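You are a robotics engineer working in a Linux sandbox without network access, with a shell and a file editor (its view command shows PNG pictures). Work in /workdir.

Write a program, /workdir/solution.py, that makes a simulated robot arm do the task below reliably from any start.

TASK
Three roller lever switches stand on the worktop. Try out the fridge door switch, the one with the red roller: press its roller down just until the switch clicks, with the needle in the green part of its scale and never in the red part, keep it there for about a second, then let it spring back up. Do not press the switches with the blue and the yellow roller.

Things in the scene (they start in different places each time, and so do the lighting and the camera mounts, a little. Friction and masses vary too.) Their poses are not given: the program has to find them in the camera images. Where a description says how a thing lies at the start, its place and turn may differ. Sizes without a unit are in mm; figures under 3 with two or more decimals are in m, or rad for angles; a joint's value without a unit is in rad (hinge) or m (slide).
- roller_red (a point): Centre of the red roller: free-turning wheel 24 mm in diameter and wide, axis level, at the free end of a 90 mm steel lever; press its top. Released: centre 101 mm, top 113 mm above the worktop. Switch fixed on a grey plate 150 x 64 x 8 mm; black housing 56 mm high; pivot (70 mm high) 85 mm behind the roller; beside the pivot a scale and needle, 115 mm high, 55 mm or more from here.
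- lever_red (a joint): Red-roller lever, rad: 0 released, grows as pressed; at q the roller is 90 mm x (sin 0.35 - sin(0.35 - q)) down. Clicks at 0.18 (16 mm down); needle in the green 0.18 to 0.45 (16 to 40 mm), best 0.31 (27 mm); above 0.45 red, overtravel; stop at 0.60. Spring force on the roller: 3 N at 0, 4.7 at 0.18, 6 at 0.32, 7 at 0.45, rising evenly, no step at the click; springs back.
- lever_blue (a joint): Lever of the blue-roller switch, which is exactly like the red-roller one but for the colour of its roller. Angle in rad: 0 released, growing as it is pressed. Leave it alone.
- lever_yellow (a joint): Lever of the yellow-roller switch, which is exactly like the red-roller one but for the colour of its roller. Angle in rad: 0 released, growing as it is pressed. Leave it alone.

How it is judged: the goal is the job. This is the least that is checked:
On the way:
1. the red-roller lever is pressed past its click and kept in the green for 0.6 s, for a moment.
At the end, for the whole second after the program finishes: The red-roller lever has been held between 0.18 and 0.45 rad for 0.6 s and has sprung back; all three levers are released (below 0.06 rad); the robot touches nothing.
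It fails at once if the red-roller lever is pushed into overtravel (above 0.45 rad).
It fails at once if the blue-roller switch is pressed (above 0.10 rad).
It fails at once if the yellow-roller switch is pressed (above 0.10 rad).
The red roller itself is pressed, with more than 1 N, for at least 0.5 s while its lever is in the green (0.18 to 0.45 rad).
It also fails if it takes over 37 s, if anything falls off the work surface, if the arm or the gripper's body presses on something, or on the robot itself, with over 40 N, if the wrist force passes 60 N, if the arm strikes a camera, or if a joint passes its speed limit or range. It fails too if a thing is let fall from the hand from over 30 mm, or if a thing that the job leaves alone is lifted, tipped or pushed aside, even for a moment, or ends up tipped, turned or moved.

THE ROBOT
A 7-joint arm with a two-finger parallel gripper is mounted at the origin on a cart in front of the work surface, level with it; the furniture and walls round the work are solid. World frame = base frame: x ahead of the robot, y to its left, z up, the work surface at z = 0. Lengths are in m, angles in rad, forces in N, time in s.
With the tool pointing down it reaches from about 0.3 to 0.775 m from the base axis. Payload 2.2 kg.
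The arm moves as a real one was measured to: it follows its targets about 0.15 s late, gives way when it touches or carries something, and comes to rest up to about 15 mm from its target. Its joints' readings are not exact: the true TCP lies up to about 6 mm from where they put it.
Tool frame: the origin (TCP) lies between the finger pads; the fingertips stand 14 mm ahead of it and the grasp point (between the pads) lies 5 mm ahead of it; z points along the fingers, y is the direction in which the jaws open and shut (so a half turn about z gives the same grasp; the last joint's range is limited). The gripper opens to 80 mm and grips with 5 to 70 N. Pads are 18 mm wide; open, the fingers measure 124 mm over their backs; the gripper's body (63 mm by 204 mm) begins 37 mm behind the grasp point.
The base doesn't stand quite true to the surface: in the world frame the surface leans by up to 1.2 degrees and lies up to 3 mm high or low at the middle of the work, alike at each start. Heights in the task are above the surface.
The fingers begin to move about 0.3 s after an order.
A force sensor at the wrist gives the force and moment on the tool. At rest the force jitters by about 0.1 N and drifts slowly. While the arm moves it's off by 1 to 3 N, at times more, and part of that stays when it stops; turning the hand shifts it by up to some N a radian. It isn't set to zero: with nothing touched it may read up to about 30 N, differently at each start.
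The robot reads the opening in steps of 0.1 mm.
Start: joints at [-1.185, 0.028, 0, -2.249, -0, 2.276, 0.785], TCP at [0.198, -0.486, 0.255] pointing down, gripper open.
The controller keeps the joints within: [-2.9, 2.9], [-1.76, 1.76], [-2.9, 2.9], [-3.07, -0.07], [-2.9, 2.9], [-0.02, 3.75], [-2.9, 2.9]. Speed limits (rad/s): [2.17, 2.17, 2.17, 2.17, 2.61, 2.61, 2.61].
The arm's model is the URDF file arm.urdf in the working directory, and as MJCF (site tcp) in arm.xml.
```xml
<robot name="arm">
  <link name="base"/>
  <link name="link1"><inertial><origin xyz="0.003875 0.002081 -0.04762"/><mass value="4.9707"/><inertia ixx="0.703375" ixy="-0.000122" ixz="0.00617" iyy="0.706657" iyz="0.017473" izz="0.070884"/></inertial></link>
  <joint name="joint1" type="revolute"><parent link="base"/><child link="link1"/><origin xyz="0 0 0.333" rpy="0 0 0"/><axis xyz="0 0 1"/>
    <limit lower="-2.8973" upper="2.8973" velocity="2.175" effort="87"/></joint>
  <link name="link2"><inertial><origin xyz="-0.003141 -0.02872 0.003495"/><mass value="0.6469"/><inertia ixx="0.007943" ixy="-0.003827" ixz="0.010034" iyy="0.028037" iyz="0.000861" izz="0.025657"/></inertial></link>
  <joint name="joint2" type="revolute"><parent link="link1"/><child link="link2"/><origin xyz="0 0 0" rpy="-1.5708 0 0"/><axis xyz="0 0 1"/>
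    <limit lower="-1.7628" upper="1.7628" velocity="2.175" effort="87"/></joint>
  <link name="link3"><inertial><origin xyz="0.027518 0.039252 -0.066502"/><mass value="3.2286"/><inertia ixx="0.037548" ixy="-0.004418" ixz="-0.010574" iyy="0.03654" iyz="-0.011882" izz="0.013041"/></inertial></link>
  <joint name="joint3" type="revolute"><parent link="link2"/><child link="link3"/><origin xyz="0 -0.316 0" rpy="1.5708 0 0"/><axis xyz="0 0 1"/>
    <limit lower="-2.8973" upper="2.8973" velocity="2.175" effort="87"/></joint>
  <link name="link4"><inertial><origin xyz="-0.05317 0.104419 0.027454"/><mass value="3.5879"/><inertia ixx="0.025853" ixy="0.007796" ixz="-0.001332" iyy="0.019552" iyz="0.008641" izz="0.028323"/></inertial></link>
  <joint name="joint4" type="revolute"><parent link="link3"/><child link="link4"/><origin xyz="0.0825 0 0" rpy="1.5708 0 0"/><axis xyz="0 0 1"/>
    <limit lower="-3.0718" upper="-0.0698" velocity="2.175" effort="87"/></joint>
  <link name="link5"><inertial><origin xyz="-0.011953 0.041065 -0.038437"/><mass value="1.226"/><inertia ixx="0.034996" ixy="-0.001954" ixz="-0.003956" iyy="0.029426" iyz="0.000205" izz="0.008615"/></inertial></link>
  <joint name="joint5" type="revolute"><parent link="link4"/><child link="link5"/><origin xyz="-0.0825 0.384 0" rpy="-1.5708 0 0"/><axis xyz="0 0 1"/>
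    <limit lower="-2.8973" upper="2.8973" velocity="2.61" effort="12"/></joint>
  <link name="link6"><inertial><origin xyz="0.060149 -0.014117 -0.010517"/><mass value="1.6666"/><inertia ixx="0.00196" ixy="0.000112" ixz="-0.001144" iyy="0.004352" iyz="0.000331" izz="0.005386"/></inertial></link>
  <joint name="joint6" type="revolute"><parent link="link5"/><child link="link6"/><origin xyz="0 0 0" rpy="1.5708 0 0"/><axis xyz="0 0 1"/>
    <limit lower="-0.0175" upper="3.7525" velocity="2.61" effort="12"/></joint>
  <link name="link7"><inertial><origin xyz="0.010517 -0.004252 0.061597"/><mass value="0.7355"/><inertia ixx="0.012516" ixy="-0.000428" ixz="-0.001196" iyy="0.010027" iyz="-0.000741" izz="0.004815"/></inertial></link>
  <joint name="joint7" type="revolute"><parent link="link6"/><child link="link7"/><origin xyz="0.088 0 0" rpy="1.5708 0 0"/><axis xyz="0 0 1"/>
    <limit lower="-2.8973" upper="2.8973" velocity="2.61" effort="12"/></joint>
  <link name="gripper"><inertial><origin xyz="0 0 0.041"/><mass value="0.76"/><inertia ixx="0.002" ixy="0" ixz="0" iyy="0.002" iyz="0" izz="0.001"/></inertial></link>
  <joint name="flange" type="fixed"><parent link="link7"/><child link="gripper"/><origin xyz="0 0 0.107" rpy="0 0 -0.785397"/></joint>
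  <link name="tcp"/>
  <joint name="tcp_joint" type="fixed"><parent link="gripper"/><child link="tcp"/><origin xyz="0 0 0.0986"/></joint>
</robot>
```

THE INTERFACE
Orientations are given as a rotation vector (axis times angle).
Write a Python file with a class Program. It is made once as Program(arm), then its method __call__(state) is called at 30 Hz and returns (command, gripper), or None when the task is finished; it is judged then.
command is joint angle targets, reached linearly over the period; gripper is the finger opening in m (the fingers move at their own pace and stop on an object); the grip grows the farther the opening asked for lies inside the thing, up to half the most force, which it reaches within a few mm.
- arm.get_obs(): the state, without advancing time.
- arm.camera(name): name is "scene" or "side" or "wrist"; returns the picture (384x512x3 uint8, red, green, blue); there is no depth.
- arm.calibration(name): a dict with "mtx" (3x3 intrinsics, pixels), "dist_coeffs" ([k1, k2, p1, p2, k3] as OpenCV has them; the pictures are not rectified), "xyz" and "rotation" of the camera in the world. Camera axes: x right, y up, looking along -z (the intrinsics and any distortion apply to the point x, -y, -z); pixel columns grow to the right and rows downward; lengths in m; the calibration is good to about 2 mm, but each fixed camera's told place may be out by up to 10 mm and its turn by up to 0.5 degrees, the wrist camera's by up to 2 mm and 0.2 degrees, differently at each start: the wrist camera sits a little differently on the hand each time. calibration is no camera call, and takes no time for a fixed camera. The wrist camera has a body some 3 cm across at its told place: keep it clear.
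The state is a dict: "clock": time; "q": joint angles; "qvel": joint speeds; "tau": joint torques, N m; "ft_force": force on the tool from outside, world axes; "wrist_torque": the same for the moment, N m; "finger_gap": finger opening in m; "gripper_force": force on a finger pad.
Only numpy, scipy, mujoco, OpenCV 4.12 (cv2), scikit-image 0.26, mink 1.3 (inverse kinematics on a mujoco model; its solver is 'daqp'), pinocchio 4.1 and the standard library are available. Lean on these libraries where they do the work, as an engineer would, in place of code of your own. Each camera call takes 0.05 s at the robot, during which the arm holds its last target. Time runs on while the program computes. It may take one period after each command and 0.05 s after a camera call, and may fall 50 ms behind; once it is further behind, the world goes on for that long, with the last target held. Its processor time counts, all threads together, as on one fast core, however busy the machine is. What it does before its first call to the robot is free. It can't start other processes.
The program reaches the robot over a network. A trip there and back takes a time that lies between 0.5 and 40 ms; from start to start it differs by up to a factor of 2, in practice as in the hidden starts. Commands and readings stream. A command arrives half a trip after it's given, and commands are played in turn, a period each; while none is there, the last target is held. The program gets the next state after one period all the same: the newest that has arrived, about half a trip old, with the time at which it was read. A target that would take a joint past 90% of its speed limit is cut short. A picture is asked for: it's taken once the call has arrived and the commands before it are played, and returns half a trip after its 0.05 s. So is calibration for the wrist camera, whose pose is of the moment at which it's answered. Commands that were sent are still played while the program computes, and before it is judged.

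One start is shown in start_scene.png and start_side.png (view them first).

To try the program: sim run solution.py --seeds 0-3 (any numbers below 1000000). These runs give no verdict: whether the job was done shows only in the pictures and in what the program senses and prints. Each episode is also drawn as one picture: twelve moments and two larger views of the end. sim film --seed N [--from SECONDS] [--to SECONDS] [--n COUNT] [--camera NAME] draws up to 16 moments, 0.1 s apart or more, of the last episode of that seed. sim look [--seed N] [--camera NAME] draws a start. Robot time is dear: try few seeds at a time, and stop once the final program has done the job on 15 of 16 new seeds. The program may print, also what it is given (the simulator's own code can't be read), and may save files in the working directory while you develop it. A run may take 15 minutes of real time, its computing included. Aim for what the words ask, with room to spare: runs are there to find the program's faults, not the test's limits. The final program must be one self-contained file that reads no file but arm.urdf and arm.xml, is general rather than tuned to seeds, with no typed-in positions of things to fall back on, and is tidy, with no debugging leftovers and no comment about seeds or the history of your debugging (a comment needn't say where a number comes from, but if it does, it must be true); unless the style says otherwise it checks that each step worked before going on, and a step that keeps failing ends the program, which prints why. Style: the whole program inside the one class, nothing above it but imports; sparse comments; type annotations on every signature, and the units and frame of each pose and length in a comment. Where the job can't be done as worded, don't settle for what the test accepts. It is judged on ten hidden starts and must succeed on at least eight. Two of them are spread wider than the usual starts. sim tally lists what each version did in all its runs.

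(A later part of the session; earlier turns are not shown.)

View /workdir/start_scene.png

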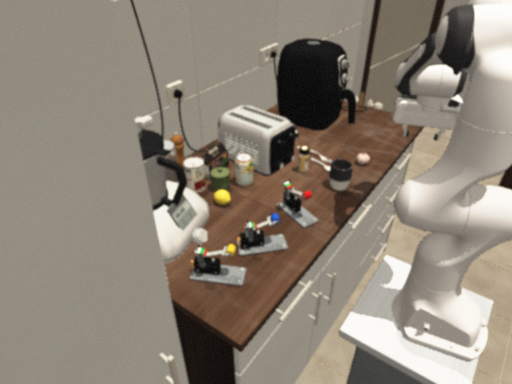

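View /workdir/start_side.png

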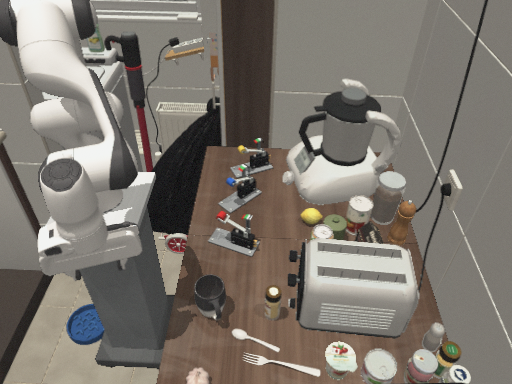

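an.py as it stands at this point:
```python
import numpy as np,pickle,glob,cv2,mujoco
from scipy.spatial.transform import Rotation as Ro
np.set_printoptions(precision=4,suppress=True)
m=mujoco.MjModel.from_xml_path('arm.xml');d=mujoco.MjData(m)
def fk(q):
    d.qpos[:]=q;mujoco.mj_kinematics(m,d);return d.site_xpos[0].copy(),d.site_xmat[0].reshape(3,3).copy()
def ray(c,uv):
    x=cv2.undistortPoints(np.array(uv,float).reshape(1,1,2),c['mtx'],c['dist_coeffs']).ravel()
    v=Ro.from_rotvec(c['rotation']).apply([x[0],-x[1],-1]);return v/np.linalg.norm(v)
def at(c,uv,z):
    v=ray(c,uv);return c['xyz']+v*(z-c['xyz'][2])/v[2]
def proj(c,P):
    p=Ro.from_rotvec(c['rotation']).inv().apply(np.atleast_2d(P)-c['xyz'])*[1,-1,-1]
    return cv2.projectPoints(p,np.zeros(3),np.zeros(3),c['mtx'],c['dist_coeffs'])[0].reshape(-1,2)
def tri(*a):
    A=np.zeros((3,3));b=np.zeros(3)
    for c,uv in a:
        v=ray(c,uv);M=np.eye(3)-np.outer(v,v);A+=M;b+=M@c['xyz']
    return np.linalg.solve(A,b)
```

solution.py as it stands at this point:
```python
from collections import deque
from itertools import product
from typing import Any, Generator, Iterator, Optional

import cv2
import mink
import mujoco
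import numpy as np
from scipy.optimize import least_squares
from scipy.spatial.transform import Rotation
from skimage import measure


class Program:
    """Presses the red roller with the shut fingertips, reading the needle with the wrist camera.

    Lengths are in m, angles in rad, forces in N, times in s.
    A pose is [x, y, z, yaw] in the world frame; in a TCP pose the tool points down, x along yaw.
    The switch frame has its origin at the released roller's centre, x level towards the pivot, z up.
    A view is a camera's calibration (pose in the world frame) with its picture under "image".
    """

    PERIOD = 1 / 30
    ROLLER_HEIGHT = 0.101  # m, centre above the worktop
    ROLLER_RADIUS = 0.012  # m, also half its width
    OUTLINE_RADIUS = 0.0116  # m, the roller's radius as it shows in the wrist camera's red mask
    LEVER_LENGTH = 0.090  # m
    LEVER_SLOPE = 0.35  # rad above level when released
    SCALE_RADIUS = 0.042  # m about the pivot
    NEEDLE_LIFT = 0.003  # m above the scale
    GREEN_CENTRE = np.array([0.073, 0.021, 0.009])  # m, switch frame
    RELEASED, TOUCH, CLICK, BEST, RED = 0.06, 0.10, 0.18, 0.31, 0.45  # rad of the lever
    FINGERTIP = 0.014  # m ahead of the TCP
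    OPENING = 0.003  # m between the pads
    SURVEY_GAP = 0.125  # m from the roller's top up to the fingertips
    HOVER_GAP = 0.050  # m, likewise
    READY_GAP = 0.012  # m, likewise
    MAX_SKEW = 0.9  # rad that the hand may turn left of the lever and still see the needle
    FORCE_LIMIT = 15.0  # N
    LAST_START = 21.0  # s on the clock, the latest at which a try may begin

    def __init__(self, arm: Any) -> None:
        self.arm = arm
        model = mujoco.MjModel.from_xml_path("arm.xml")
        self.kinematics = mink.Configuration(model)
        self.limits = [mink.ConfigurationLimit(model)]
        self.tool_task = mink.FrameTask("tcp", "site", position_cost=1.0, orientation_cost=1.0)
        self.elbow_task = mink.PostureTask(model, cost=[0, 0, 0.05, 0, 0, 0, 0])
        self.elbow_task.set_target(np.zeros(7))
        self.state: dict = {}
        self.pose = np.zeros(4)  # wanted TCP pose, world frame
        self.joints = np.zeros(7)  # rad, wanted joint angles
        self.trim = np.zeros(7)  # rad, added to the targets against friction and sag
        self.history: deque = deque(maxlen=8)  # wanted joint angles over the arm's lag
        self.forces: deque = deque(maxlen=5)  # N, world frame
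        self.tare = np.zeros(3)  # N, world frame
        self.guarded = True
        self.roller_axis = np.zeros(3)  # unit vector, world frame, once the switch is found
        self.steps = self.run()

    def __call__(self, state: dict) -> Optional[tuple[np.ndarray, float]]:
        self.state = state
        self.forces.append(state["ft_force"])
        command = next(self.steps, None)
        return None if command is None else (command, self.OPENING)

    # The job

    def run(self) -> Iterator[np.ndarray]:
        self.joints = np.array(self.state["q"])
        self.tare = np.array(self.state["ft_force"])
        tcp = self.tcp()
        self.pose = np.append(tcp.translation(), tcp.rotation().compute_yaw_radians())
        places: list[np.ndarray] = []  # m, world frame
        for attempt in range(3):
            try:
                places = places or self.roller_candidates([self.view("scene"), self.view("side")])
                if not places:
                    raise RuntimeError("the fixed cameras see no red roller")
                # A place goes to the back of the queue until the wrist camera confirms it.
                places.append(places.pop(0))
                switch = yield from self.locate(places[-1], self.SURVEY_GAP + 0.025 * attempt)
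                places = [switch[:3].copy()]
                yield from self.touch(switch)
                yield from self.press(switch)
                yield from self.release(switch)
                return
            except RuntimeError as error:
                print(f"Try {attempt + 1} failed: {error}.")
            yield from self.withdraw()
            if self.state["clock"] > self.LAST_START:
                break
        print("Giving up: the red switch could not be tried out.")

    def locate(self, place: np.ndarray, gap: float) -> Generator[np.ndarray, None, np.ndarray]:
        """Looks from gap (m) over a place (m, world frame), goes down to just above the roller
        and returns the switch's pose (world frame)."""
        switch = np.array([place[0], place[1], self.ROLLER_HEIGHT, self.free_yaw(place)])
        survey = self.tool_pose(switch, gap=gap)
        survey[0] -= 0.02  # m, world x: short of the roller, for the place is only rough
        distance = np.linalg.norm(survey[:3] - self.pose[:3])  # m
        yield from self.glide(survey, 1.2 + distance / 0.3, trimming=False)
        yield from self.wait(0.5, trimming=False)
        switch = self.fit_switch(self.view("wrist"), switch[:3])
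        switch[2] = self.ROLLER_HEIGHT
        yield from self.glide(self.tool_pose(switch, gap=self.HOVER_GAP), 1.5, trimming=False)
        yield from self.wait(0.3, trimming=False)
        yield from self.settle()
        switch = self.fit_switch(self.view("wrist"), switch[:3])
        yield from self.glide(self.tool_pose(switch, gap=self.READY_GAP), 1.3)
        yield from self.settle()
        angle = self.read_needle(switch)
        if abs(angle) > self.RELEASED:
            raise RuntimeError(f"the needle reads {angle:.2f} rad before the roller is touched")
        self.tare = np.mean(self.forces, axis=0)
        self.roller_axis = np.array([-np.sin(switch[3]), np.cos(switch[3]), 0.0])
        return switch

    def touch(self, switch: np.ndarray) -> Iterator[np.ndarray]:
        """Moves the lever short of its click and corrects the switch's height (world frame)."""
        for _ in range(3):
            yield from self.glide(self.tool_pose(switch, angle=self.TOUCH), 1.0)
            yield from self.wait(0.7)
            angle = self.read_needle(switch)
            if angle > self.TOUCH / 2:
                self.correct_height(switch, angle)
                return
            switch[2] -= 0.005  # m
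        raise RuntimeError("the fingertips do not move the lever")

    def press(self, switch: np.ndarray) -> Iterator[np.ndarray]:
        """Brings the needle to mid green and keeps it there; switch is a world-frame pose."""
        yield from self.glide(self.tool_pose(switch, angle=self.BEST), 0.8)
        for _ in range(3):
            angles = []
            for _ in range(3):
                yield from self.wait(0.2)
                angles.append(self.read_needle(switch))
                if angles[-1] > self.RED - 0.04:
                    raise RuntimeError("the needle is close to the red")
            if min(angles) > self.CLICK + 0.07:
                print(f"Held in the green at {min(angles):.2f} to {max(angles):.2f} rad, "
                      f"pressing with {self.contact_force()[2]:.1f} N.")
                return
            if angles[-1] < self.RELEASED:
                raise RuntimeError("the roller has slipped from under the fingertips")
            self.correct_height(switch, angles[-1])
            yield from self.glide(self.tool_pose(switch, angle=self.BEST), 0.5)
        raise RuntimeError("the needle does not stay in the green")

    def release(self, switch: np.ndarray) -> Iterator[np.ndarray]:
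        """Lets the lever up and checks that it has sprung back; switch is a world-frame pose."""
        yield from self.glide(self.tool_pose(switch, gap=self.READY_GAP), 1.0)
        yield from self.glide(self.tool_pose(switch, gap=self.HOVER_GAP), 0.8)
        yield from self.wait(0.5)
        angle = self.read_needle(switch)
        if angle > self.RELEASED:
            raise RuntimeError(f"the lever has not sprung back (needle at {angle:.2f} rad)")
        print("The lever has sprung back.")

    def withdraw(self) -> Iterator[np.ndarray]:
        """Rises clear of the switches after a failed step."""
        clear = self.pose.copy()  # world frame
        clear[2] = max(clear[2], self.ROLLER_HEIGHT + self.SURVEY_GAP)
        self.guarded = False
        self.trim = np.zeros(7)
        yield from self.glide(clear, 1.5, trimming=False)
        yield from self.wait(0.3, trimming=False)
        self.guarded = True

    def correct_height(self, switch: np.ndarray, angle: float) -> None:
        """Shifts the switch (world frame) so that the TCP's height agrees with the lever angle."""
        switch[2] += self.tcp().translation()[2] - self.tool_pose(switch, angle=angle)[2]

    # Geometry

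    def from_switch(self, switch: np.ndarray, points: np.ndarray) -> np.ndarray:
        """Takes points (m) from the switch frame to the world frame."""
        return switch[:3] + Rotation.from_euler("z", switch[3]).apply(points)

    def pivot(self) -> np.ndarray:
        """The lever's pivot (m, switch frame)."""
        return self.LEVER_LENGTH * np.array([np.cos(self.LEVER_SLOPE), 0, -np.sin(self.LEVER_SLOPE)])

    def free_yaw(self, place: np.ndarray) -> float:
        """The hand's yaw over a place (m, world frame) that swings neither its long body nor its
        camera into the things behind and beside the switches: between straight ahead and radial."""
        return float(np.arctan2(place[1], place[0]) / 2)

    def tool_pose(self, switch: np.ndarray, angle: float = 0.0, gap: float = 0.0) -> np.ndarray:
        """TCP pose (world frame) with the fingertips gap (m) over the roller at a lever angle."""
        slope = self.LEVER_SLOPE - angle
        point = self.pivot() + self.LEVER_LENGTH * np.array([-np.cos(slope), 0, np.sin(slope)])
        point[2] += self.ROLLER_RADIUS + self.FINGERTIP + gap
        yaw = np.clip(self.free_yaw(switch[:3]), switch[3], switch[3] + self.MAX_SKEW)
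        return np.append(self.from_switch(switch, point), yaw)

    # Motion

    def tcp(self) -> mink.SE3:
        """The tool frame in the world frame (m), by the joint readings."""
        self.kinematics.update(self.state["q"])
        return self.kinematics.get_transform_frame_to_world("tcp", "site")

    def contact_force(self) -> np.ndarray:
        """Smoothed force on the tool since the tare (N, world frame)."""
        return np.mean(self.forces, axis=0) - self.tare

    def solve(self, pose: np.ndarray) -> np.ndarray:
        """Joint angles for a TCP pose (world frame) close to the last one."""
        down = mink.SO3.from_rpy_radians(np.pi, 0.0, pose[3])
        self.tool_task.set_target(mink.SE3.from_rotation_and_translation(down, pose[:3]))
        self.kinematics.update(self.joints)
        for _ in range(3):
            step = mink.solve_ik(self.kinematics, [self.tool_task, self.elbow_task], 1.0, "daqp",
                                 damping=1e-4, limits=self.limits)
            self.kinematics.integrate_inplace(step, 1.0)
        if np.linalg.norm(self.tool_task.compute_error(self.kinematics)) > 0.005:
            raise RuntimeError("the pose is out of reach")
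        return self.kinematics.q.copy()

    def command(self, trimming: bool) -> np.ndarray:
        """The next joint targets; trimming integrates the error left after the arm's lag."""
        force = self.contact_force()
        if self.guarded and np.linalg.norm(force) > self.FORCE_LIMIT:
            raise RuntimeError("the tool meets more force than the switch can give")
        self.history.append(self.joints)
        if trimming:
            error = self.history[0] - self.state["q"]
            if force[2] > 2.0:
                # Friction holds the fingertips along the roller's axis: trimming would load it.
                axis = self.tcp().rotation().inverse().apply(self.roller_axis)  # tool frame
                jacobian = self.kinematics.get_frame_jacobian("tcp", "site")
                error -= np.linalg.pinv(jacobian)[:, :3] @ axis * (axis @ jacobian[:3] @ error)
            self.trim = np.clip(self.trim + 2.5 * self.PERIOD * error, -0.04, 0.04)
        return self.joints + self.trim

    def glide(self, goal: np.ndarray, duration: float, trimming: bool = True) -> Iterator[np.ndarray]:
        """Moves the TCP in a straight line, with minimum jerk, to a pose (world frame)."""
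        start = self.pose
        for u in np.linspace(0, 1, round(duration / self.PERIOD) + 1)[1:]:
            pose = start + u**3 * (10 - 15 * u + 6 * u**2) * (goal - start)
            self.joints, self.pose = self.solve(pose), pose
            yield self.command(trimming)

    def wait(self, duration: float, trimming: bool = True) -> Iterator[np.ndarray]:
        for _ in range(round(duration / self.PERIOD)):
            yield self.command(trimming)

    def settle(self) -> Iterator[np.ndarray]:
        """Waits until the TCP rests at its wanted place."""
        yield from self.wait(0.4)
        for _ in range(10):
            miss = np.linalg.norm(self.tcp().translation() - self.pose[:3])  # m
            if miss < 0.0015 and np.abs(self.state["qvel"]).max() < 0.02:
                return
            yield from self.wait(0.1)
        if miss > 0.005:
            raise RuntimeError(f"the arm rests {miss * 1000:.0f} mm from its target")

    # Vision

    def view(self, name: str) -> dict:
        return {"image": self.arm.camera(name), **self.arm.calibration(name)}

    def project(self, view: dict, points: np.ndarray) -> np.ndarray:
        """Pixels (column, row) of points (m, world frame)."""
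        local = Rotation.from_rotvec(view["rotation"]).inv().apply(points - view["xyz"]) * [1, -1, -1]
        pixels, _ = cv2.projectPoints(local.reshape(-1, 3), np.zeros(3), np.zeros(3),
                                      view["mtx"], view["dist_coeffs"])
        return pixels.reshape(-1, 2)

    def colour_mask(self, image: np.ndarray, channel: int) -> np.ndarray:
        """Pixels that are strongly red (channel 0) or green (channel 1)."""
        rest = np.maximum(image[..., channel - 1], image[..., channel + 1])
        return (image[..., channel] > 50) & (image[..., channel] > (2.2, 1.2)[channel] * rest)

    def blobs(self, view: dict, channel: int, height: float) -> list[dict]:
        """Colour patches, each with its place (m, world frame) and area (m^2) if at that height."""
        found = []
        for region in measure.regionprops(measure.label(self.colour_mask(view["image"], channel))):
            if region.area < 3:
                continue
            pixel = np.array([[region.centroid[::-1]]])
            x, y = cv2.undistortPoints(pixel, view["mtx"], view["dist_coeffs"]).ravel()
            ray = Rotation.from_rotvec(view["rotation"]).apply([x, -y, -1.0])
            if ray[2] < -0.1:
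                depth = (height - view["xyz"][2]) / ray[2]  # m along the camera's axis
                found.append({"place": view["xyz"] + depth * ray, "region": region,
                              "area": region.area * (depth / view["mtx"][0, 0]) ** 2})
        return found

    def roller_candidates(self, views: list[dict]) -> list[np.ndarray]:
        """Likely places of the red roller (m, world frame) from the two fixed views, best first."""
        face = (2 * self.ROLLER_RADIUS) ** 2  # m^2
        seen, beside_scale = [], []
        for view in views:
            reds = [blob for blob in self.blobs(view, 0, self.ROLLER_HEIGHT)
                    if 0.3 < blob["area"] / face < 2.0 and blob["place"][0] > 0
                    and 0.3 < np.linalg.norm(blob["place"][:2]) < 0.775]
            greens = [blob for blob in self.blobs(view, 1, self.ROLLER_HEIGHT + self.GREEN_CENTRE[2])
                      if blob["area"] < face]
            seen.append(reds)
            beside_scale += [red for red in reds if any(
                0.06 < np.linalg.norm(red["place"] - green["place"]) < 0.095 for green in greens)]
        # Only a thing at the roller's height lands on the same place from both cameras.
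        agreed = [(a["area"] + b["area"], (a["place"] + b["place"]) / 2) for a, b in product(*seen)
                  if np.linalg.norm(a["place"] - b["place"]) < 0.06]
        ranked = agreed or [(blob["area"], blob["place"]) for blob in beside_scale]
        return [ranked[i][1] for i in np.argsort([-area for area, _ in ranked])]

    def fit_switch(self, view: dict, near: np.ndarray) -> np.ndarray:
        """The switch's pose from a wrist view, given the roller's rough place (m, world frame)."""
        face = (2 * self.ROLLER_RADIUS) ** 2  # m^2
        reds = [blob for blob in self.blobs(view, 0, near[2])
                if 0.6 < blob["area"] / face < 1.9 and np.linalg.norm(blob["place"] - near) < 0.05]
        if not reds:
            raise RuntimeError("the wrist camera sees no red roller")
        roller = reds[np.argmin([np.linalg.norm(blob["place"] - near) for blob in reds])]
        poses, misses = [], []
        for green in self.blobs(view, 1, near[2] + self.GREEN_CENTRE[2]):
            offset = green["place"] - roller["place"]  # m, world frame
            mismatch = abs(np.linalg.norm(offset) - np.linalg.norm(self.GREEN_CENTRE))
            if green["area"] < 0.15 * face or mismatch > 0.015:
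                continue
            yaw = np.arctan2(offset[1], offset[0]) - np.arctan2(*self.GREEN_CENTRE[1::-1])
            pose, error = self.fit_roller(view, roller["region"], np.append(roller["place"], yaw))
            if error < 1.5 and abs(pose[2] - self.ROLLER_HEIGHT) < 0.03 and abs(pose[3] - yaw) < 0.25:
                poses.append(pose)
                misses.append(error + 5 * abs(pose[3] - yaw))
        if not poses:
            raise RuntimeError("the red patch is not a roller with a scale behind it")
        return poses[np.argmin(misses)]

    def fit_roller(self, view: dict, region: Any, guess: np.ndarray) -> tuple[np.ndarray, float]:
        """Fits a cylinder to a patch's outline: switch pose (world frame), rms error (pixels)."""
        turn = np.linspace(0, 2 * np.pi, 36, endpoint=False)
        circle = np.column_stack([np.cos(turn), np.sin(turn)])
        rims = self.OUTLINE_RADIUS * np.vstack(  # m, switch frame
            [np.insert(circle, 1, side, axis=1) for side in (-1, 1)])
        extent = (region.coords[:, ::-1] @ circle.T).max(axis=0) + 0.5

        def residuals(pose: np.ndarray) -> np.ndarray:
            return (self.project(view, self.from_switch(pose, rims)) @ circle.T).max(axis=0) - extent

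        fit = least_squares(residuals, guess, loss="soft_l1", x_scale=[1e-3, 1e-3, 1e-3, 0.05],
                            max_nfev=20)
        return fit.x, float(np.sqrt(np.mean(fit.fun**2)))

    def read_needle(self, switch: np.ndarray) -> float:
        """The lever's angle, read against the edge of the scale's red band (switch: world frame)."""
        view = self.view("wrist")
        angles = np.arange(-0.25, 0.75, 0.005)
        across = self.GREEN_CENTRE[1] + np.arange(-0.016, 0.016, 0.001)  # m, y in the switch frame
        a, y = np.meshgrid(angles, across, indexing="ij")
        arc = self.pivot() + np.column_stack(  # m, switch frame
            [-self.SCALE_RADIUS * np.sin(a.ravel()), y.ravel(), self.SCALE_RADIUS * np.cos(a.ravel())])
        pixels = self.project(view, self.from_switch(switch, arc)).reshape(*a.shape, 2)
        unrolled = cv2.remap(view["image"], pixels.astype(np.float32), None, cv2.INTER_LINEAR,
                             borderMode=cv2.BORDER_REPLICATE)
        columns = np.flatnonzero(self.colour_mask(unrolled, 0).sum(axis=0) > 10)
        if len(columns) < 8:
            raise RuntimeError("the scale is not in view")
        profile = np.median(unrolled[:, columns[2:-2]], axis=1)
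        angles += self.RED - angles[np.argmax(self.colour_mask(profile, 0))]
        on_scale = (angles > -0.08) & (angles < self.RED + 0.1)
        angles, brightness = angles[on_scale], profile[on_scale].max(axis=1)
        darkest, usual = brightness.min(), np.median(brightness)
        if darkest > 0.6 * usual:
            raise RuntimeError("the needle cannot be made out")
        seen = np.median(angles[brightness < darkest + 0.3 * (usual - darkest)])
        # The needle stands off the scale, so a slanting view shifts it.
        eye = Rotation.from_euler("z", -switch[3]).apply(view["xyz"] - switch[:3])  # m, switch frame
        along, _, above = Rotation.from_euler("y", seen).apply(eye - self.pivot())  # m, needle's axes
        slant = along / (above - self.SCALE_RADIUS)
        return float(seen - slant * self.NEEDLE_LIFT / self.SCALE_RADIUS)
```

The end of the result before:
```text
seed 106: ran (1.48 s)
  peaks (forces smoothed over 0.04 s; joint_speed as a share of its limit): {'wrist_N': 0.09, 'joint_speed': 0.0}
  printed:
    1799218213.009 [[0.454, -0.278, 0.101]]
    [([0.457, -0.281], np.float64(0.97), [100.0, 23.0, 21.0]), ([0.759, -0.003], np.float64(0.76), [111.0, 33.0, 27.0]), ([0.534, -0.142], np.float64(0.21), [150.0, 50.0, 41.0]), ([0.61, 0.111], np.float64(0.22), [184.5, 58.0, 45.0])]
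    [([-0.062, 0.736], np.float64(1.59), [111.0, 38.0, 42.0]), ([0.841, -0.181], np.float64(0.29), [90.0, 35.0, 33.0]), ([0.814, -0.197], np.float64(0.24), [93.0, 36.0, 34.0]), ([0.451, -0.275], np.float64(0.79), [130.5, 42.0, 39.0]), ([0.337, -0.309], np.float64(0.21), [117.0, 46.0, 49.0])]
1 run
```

```bash
cd /workdir; cat solution.py > probe.py; cat >> probe.py <<'E'
import pickle
Base=Program
class Program(Base):
    stop=False
    def __call__(s,st):
        return None if s.stop else Base.__call__(s,st)
    def fit_switch(s,v,near):
        pickle.dump((v,near),open('d/v106.pkl','wb')); s.stop=True
        return Base.fit_switch(s,v,near)
E
sim run probe.py --seeds 106; python -c "
from an import *
from solution import Program
np.set_printoptions(linewidth=200)
P=Program(None);v,near=pickle.load(open('d/v106.pkl','rb'));im=v['image']
print([(b['place'],b['area']/576e-6) for b in P.blobs(v,0,.101)])
u,w=P.project(v,near)[0].astype(int);print(u,w);print(im[w-30:w+30:3,u].T)
cv2.imwrite('m.png',cv2.resize(np.hstack([im,np.dstack([P.colour_mask(im,0),P.colour_mask(im,1),0*im[...,0]]).astype(np.uint8)*255]),None,fx=2,fy=2)[...,::-1])"
```

View /workdir/m.png

```text
seed 106: ran (4.44 s)
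  peaks (forces smoothed over 0.04 s; joint_speed as a share of its limit): {'wrist_N': 0.71, 'joint_speed': 0.24}
seed 106 drawn, picture: /workdir/pics/film_27_106.png
1 run
[(array([ 0.5194, -0.2629,  0.101 ]), np.float64(0.21303555174919075)), (array([ 0.5254, -0.1354,  0.101 ]), np.float64(0.1823670940949496)), (array([ 0.4526, -0.2744,  0.101 ]), np.float64(0.9597558206149929)), (array([0.3215, 0.017 , 0.101 ]), np.float64(0.39135881987383625))]
236 149
[[203 215 213 220 144 241 206 198 212 221 224 224 228 219 214 202 253 172 171 168]
 [205 217 215 220 145 244 157  83  76  81  78  78  85  75  75  76  73 143 143 139]
 [213 223 224 228 151 246 165  83  82  83  79  78  84  75  73  68  71 126 125 122]]
```

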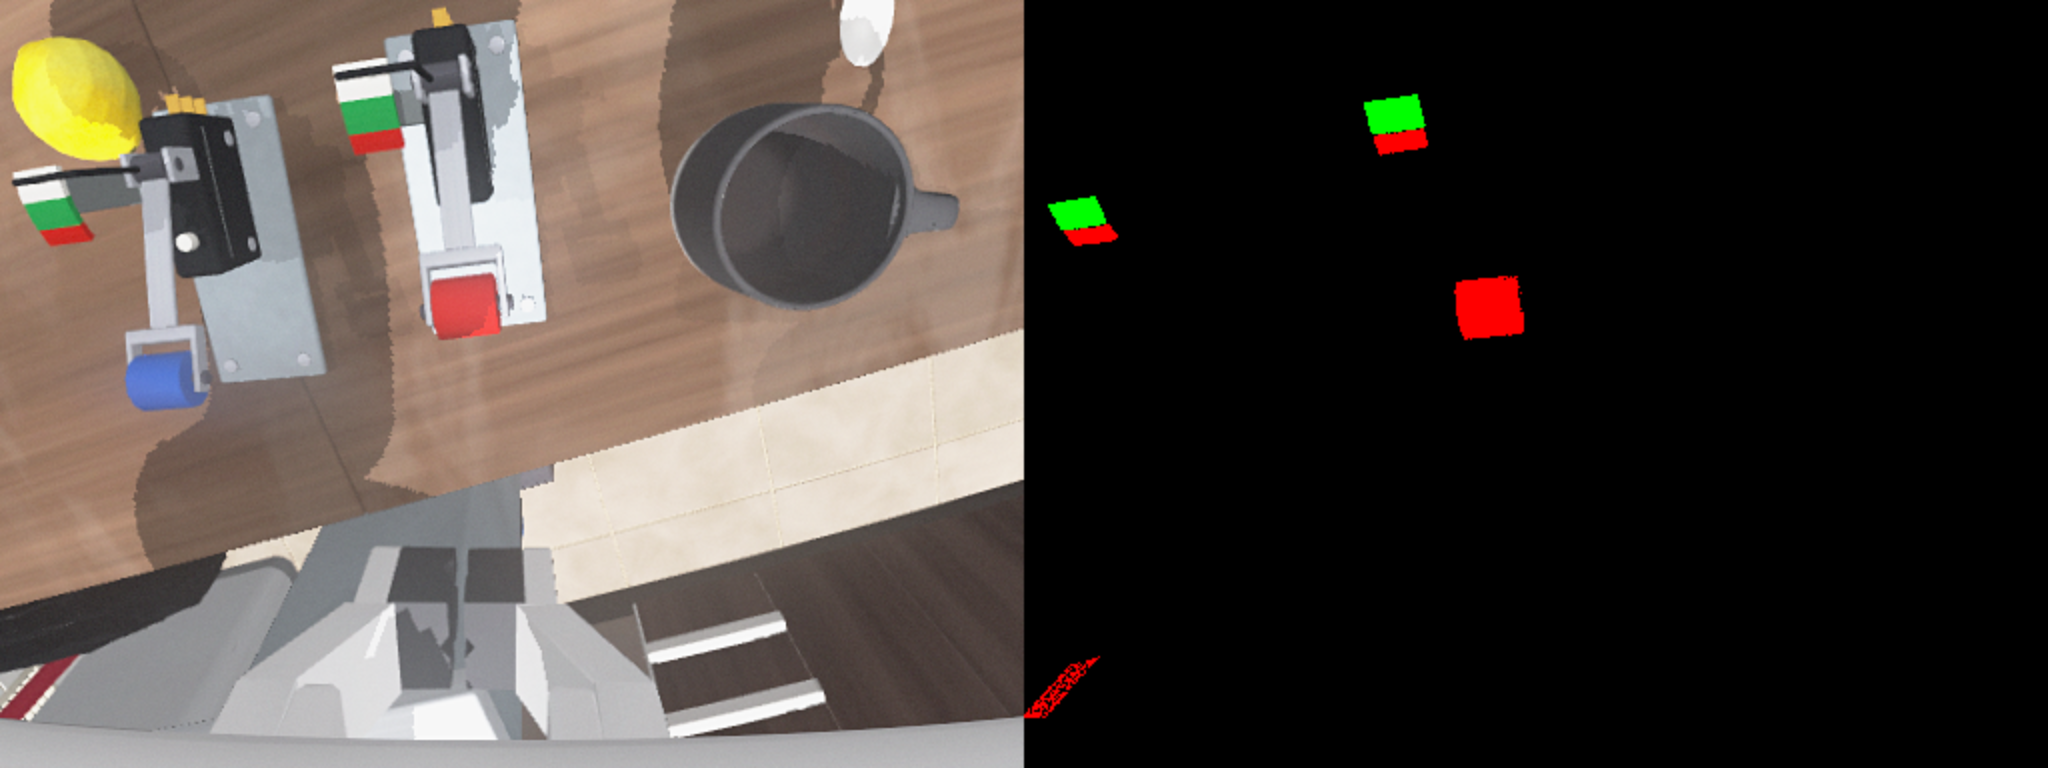

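```bash
cd /workdir; python - <<'E'
s=open('solution.py').read()
i=s.index("    def colour_mask(");j=s.index("    def blobs(")
s=s[:i]+'''    def colour_mask(self, image: np.ndarray, colour: str) -> np.ndarray:
        """Pixels that are "red" or "green", also where glare makes them pale."""
        r, g, b = np.moveaxis(image.astype(np.float32), -1, 0)
        if colour == "green":
            return g - np.maximum(r, b) > np.maximum(0.15 * g, 12)
        # Wood and brass have more green than blue; pale red has as much of each.
        return r - np.maximum(g, b) - 2 * np.abs(g - b) > np.maximum(0.27 * r, 25)

'''+s[j:]
s=s.replace("channel: int, height","colour: str, height").replace('view["image"], channel','view["image"], colour')
s=s.replace("self.blobs(view, 0,",'self.blobs(view, "red",').replace("self.blobs(view, 1,",'self.blobs(view, "green",')
s=s.replace("colour_mask(unrolled, 0)",'colour_mask(unrolled, "red")').replace("colour_mask(profile, 0)",'colour_mask(profile, "red")')
s=s.replace('''            greens = [blob for blob in self.blobs(view, "green", self.ROLLER_HEIGHT + self.GREEN_CENTRE[2])
                      if blob["area"] < face]''','''            greens = self.blobs(view, "green", self.ROLLER_HEIGHT + self.GREEN_CENTRE[2])
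            greens = [blob for blob in greens if blob["area"] < face]''')
open('solution.py','w').write(s)
E
cat > off.py <<'E'
from an import *
from solution import Program
P=Program(None)
def wash(v,k):
    im=v['image'].astype(float)
    im={0:im,1:im+70,2:im*.5,3:im*1.4+50,4:(im+40)*[1.06,1,.9],5:(im+40)*[.92,1,1.08],6:im*[1.08,.98,.98]}[k]
    return {**v,'image':im.clip(0,255).astype(np.uint8)}
M=[]
for f in sorted(glob.glob('d/r_*')):
    L,V,N=pickle.load(open(f,'rb'));W=[v[1] for v in V]
    c=P.roller_candidates(W[:2]);tr=N[-1][1]
    print(f[-11:],'true',tr,[round(b['area']/576e-6,2) for w in W[:2] for b in P.blobs(w,'red',.101) if np.linalg.norm(b['place']-tr[:3])<.11])
    hv=[i for i in range(2,N[0][0])][-1]
    M.append([W[0],W[1],W[2],W[hv]])
    for k in range(7):
        o=f'   {k} '
        try:
            c=P.roller_candidates([wash(w,k) for w in W[:2]]);o+=str([round(np.linalg.norm(x[:2]-tr[:2])*1e3) for x in c])
            s=P.fit_switch(wash(W[2],k),np.r_[tr[:2],.101]);s[2]=.101;s=P.fit_switch(wash(W[hv],k),s[:3]);o+=' '+str(((s-tr)*1e3).round(1))
            for i,sw in N:
                P.view=lambda n:wash(W[i],k);o+=f' {P.read_needle(sw):.2f}'
        except RuntimeError as e: o+=' ERR '+str(e)
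        print(o)
def ov(v):
    im=v['image']//2;im[P.colour_mask(v['image'],'red')]=(255,0,255);im[P.colour_mask(v['image'],'green')]=(0,255,255);return im
cv2.imwrite('m.png',np.vstack([np.hstack([ov(v) for v in r]) for r in M[1::3]])[...,::-1])
E
python off.py
```

View /workdir/m.png

```text
192.521.pkl true [ 0.3664 -0.4019  0.101   0.0683] [np.float64(0.14), np.float64(1.16), np.float64(0.17), np.float64(1.05)]
   0 [7] [ 2.7 -0.1  1.1 -5. ] 0.16 0.30 0.30 0.30 0.01
   1 [7] [ 2.4 -0.2  0.4 20.4] 0.16 0.30 0.30 0.30 0.01
   2 [7] [ 2.4 -0.2  0.6 16.8] 0.16 0.30 0.30 0.30 0.01
   3 [7] ERR the red patch is not a roller with a scale behind it
   4 [7] [ 2.4 -0.2  0.3 20.3] 0.16 0.30 0.30 0.30 0.01
   5 [7] [ 2.4 -0.2  0.6 19.7] 0.16 0.30 0.30 0.30 0.01
   6 [7] [ 2.7 -0.1  1.2 -3.7] 0.16 0.30 0.30 0.30 0.01
193.336.pkl true [ 0.456  -0.3001  0.1019  0.4625] [np.float64(1.14), np.float64(0.11), np.float64(0.23), np.float64(1.01)]
   0 [2] [ 2.6  0.8 -1.   2.3] 0.18 0.31 0.31 0.31 0.02
   1 [1] [ 2.5  0.8 -1.4 -7. ] 0.18 0.31 0.31 0.31 0.01
   2 [1] [ 2.5  0.8 -1.4 -7. ] 0.18 0.31 0.31 0.31 0.02
   3 [1] [ 2.6  0.8 -1.2 -7.3] 0.18 0.31 0.31 0.31 0.01
   4 [1] [ 2.3  0.8 -2.  -2.9] 0.18 0.31 0.31 0.31 0.01
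   5 [3] [  2.    0.7  -2.1 -20.8] 0.18 0.31 0.31 0.31 0.01
   6 [2] [ 2.8  0.9 -0.6  2.6] 0.18 0.31 0.31 0.31 0.02
194.335.pkl true [ 0.4154  0.1555  0.097  -0.3027] [np.float64(0.29), np.float64(1.27), np.float64(0.97), np.float64(0.06), np.float64(0.06)]
   0 [14] [ 2.9 -1.5  2.5 -1.5] 0.15 0.34 0.34 0.34 0.01
   1 [15] [ 2.6 -1.3  1.8  0.3] 0.15 0.34 0.34 0.32 -0.00
   2 [14] [  2.8  -1.4   2.3 -18.4] 0.15 0.34 0.34 0.34 0.01
   3 [15] ERR the red patch is not a roller with a scale behind it
   4 [14] [ 2.2 -1.2  0.9  5.8] 0.15 0.33 0.34 0.34 -0.00
   5 [15] [  2.3  -1.3   1.4 -10.6] 0.15 0.34 0.34 0.34 -0.00
   6 [13, 32] [ 3.  -1.6  2.7  5.6] 0.15 0.34 0.34 0.34 0.00
292.488.pkl true [ 0.4175  0.1544  0.0976 -0.3107] [np.float64(0.29), np.float64(1.27), np.float64(0.97), np.float64(0.06), np.float64(0.06)]
   0 [16] [ 0.8 -0.5  1.7 10.6] 0.10 0.31 0.31 0.31 -0.00
   1 [16] [ 0.2 -0.2  0.6  1.3] 0.10 0.30 0.30 0.30 -0.01
   2 [16] [ 0.7 -0.4  1.5  0.6] 0.10 0.31 0.31 0.31 -0.00
   3 [16] ERR the red patch is not a roller with a scale behind it
   4 [16] [ 0.3 -0.2  0.5 -0.9] 0.10 0.30 0.30 0.30 -0.01
   5 [16] [ 0.2 -0.2  0.7 -8.4] 0.10 0.30 0.30 0.30 -0.01
   6 [15, 31] [ 0.8 -0.5  1.7 10.6] 0.10 0.31 0.31 0.31 -0.00
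292.853.pkl true [ 0.3993 -0.2943  0.1006 -0.7939] [np.float64(0.22), np.float64(1.38), np.float64(1.76), np.float64(1.04), np.float64(0.09)]
   0 [15] [  0.5  -0.6   0.6 -10.9] 0.11 0.30 0.30 0.30 0.01
   1 [15] [ 0.  -0.  -0.6 -0. ] 0.11 0.30 0.30 0.30 0.00
   2 [15] [ 0.2 -0.1 -0.3  0.7] 0.11 0.30 0.30 0.30 0.01
   3 [16] [ 0.3 -0.4  0.3 -4.2] 0.10 0.30 0.30 0.30 0.00
   4 [15] [ 0.  -0.  -0.6 -0. ] 0.11 0.30 0.30 0.30 0.00
   5 [15] [ 0.  -0.  -0.5 -1.6] 0.11 0.30 0.30 0.30 0.00
   6 [16] [  0.5  -0.7   0.9 -15.7] 0.11 0.30 0.30 0.30 0.01
293.746.pkl true [ 0.3832 -0.3231  0.1007 -0.2622] [np.float64(0.17), np.float64(1.37), np.float64(1.65), np.float64(1.02), np.float64(0.13)]
   0 [6] [ 0.8 -0.5  2.2  2.7] 0.11 0.30 0.30 0.30 0.00
   1 [6] [ 0.6 -0.5  1.6  3.8] 0.10 0.30 0.29 0.30 0.00
   2 [6] [ 0.6 -0.5  1.6  3.8] 0.11 0.30 0.30 0.30 0.00
   3 [6] ERR the red patch is not a roller with a scale behind it
   4 [6] [ 0.3 -0.3  1.   7.1] 0.11 0.30 0.30 0.30 0.00
   5 [6] [-0.   0.   0.4 -0.4] 0.11 0.30 0.30 0.30 0.00
   6 [6] [ 0.9 -0.5  2.5  2.3] 0.11 0.30 0.30 0.29 0.00
298.184.pkl true [0.4462 0.2008 0.0987 0.872 ] [np.float64(1.07), np.float64(0.13), np.float64(0.26), np.float64(1.09)]
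   0 [6] [ 0.8  0.6  2.6 -5.4] 0.10 0.31 0.31 0.31 0.00
   1 [5] [0.1 0.1 0.5 1.4] 0.10 0.30 0.30 0.30 -0.01
   2 [5] [0.1 0.1 0.5 1.4] 0.10 0.31 0.31 0.31 0.00
   3 [5] ERR the red patch is not a roller with a scale behind it
   4 [5] [0.  0.  0.3 0.5] 0.10 0.30 0.30 0.30 -0.01
   5 [5] [0.1 0.1 0.6 3.1] 0.10 0.31 0.30 0.30 -0.00
   6 [5] [ 0.9  0.7  2.8 -6.5] 0.10 0.31 0.31 0.31 0.00
335.581.pkl true [ 0.5077  0.2732  0.0993 -0.6318] [np.float64(0.21), np.float64(1.15), np.float64(1.01)]
   0 [15] [  0.6  -0.7   3.  -13.8] 0.08 0.30 0.30 0.30 0.00
   1 [15] [ 0.  -0.   1.2 -0.2] 0.08 0.30 0.30 0.30 0.00
   2 [15] [ 0.5 -0.4  2.2 -6.9] 0.08 0.30 0.30 0.30 0.00
   3 [16] [-0.  -0.   1.2  1.9] 0.07 0.30 0.30 0.30 0.00
   4 [16] [ 0.  -0.   1.2  0. ] 0.08 0.30 0.30 0.30 0.00
   5 [16] [ 0.  -0.1  1.5 -1.7] 0.08 0.30 0.30 0.30 0.00
   6 [15] [  0.7  -0.7   3.3 -15.5] 0.08 0.30 0.30 0.30 0.00
651.062.pkl true [ 0.3988 -0.2941  0.1005 -0.8197] [np.float64(0.22), np.float64(1.38), np.float64(1.76), np.float64(1.04), np.float64(0.09)]
   0 [15] [ 0.6 -0.4 -0.1  9.4] 0.12 0.31 0.30 0.30 0.01
   1 [15] [ 0.2 -0.2 -1.2  1.8] 0.12 0.30 0.30 0.30 0.00
   2 [15] [ 0.5 -0.3 -0.3 11.5] 0.12 0.30 0.30 0.30 0.01
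   3 [15] [ 0.2 -0.2 -1.2  1.8] 0.12 0.31 0.31 0.31 0.01
   4 [15] [ 0.2 -0.2 -1.2  1.8] 0.12 0.31 0.30 0.30 0.01
   5 [15] [ 0.3 -0.1 -0.9 14.2] 0.13 0.31 0.30 0.30 0.01
   6 [15] [ 0.9 -0.4  0.5  6.6] 0.12 0.31 0.30 0.30 0.01
657.051.pkl true [ 0.4051  0.1342  0.098  -0.4197] [np.float64(0.3), np.float64(1.3), np.float64(0.95)]
   0 [6] [  0.3   0.    2.  -22.1] 0.09 0.30 0.30 0.30 -0.00
   1 [6] [ -0.1   0.    1.1 -17.2] 0.08 0.30 0.30 0.30 -0.00
   2 [6] [ -0.    0.    1.3 -17.3] 0.09 0.30 0.30 0.30 -0.00
   3 [6] [  0.1   0.    1.4 -16.3] 0.09 0.30 0.30 0.30 0.00
   4 [6] [ -0.1   0.    1.1 -17.2] 0.08 0.30 0.30 0.30 -0.00
   5 [6] [ -0.   -0.    1.2 -10.7] 0.09 0.30 0.30 0.30 -0.00
   6 [6] [  0.5   0.    2.5 -17.7] 0.09 0.30 0.30 0.30 0.00
663.178.pkl true [ 0.5088  0.2728  0.0994 -0.6566] [np.float64(0.21), np.float64(1.15), np.float64(1.01)]
   0 [16] [ 0.7  0.1  2.3 -5.7] 0.09 0.30 0.30 0.30 -0.00
   1 [16] [ 0.1  0.   1.  -2. ] 0.09 0.30 0.30 0.30 -0.01
   2 [16] [ 0.4 -0.   1.5 -3.2] 0.09 0.30 0.30 0.30 -0.00
   3 [17] [ 0.4  0.   1.6 -4.8] 0.09 0.30 0.30 0.30 -0.01
   4 [17] [-0.1 -0.   0.5 -2.7] 0.09 0.30 0.30 0.30 -0.01
   5 [17] [ 0.2  0.1  1.5 -2.8] 0.09 0.30 0.30 0.30 -0.00
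   6 [16] [ 0.9  0.2  2.8 -6.7] 0.09 0.30 0.31 0.30 -0.00
777.366.pkl true [ 0.5793 -0.0833  0.1109  0.078 ] [np.float64(0.26), np.float64(1.1), np.float64(0.15), np.float64(0.95)]
   0 [7] [ 0.9  0.  -7.4 15.1] 0.09 0.12 0.13 0.13 0.24 0.23 0.23 0.03
   1 [8] [ 0.7  0.  -7.9 16.3] 0.09 0.12 0.13 0.13 0.24 0.23 0.23 0.03
   2 [8] [ 0.8  0.  -7.4 16.1] 0.09 0.13 0.13 0.13 0.24 0.23 0.23 0.03
   3 [8] [-0.1  0.1 -9.4 10. ] 0.09 0.12 0.13 0.13 0.24 0.24 0.23 0.02
   4 [8] [ 0.5  0.1 -8.1 -1.7] 0.09 0.12 0.13 0.13 0.24 0.23 0.23 0.03
   5 [8] [ 0.2 -0.  -8.5  6.9] 0.01 0.02 0.02 0.02 0.24 0.23 0.23 0.02
   6 [8] [ 1.2 -0.1 -6.8  8.2] 0.09 0.13 0.13 0.14 0.24 0.23 0.23 0.03
896.598.pkl true [ 0.5795 -0.0833  0.1034  0.0838] [np.float64(0.26), np.float64(1.1), np.float64(0.15), np.float64(0.95)]
   0 [8] [ 0.7 -0.1  0.1  9.4] 0.08 0.03 0.04 0.08 0.29 0.29 0.29 0.01
   1 [8] [ 0.5 -0.1 -0.4 10.5] 0.08 0.03 0.04 0.08 0.29 0.29 0.29 0.01
   2 [8] [ 0.7 -0.1  0.  10.4] 0.08 0.03 0.04 0.08 0.29 0.29 0.29 0.01
   3 [8] [-0.3  0.  -2.   4.2] 0.08 0.03 0.04 0.08 0.29 0.29 0.29 -0.00
   4 [8] [ 0.3 -0.  -0.6 -7.5] 0.08 0.03 0.04 0.08 0.29 0.29 0.29 0.01
   5 [9] [ 0.  -0.1 -1.   1.1] -0.01 0.02 0.03 0.08 0.29 0.29 0.29 0.01
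   6 [8] [ 1.1 -0.2  0.7  2.4] 0.08 0.03 0.04 0.08 0.29 0.29 0.29 0.01
```

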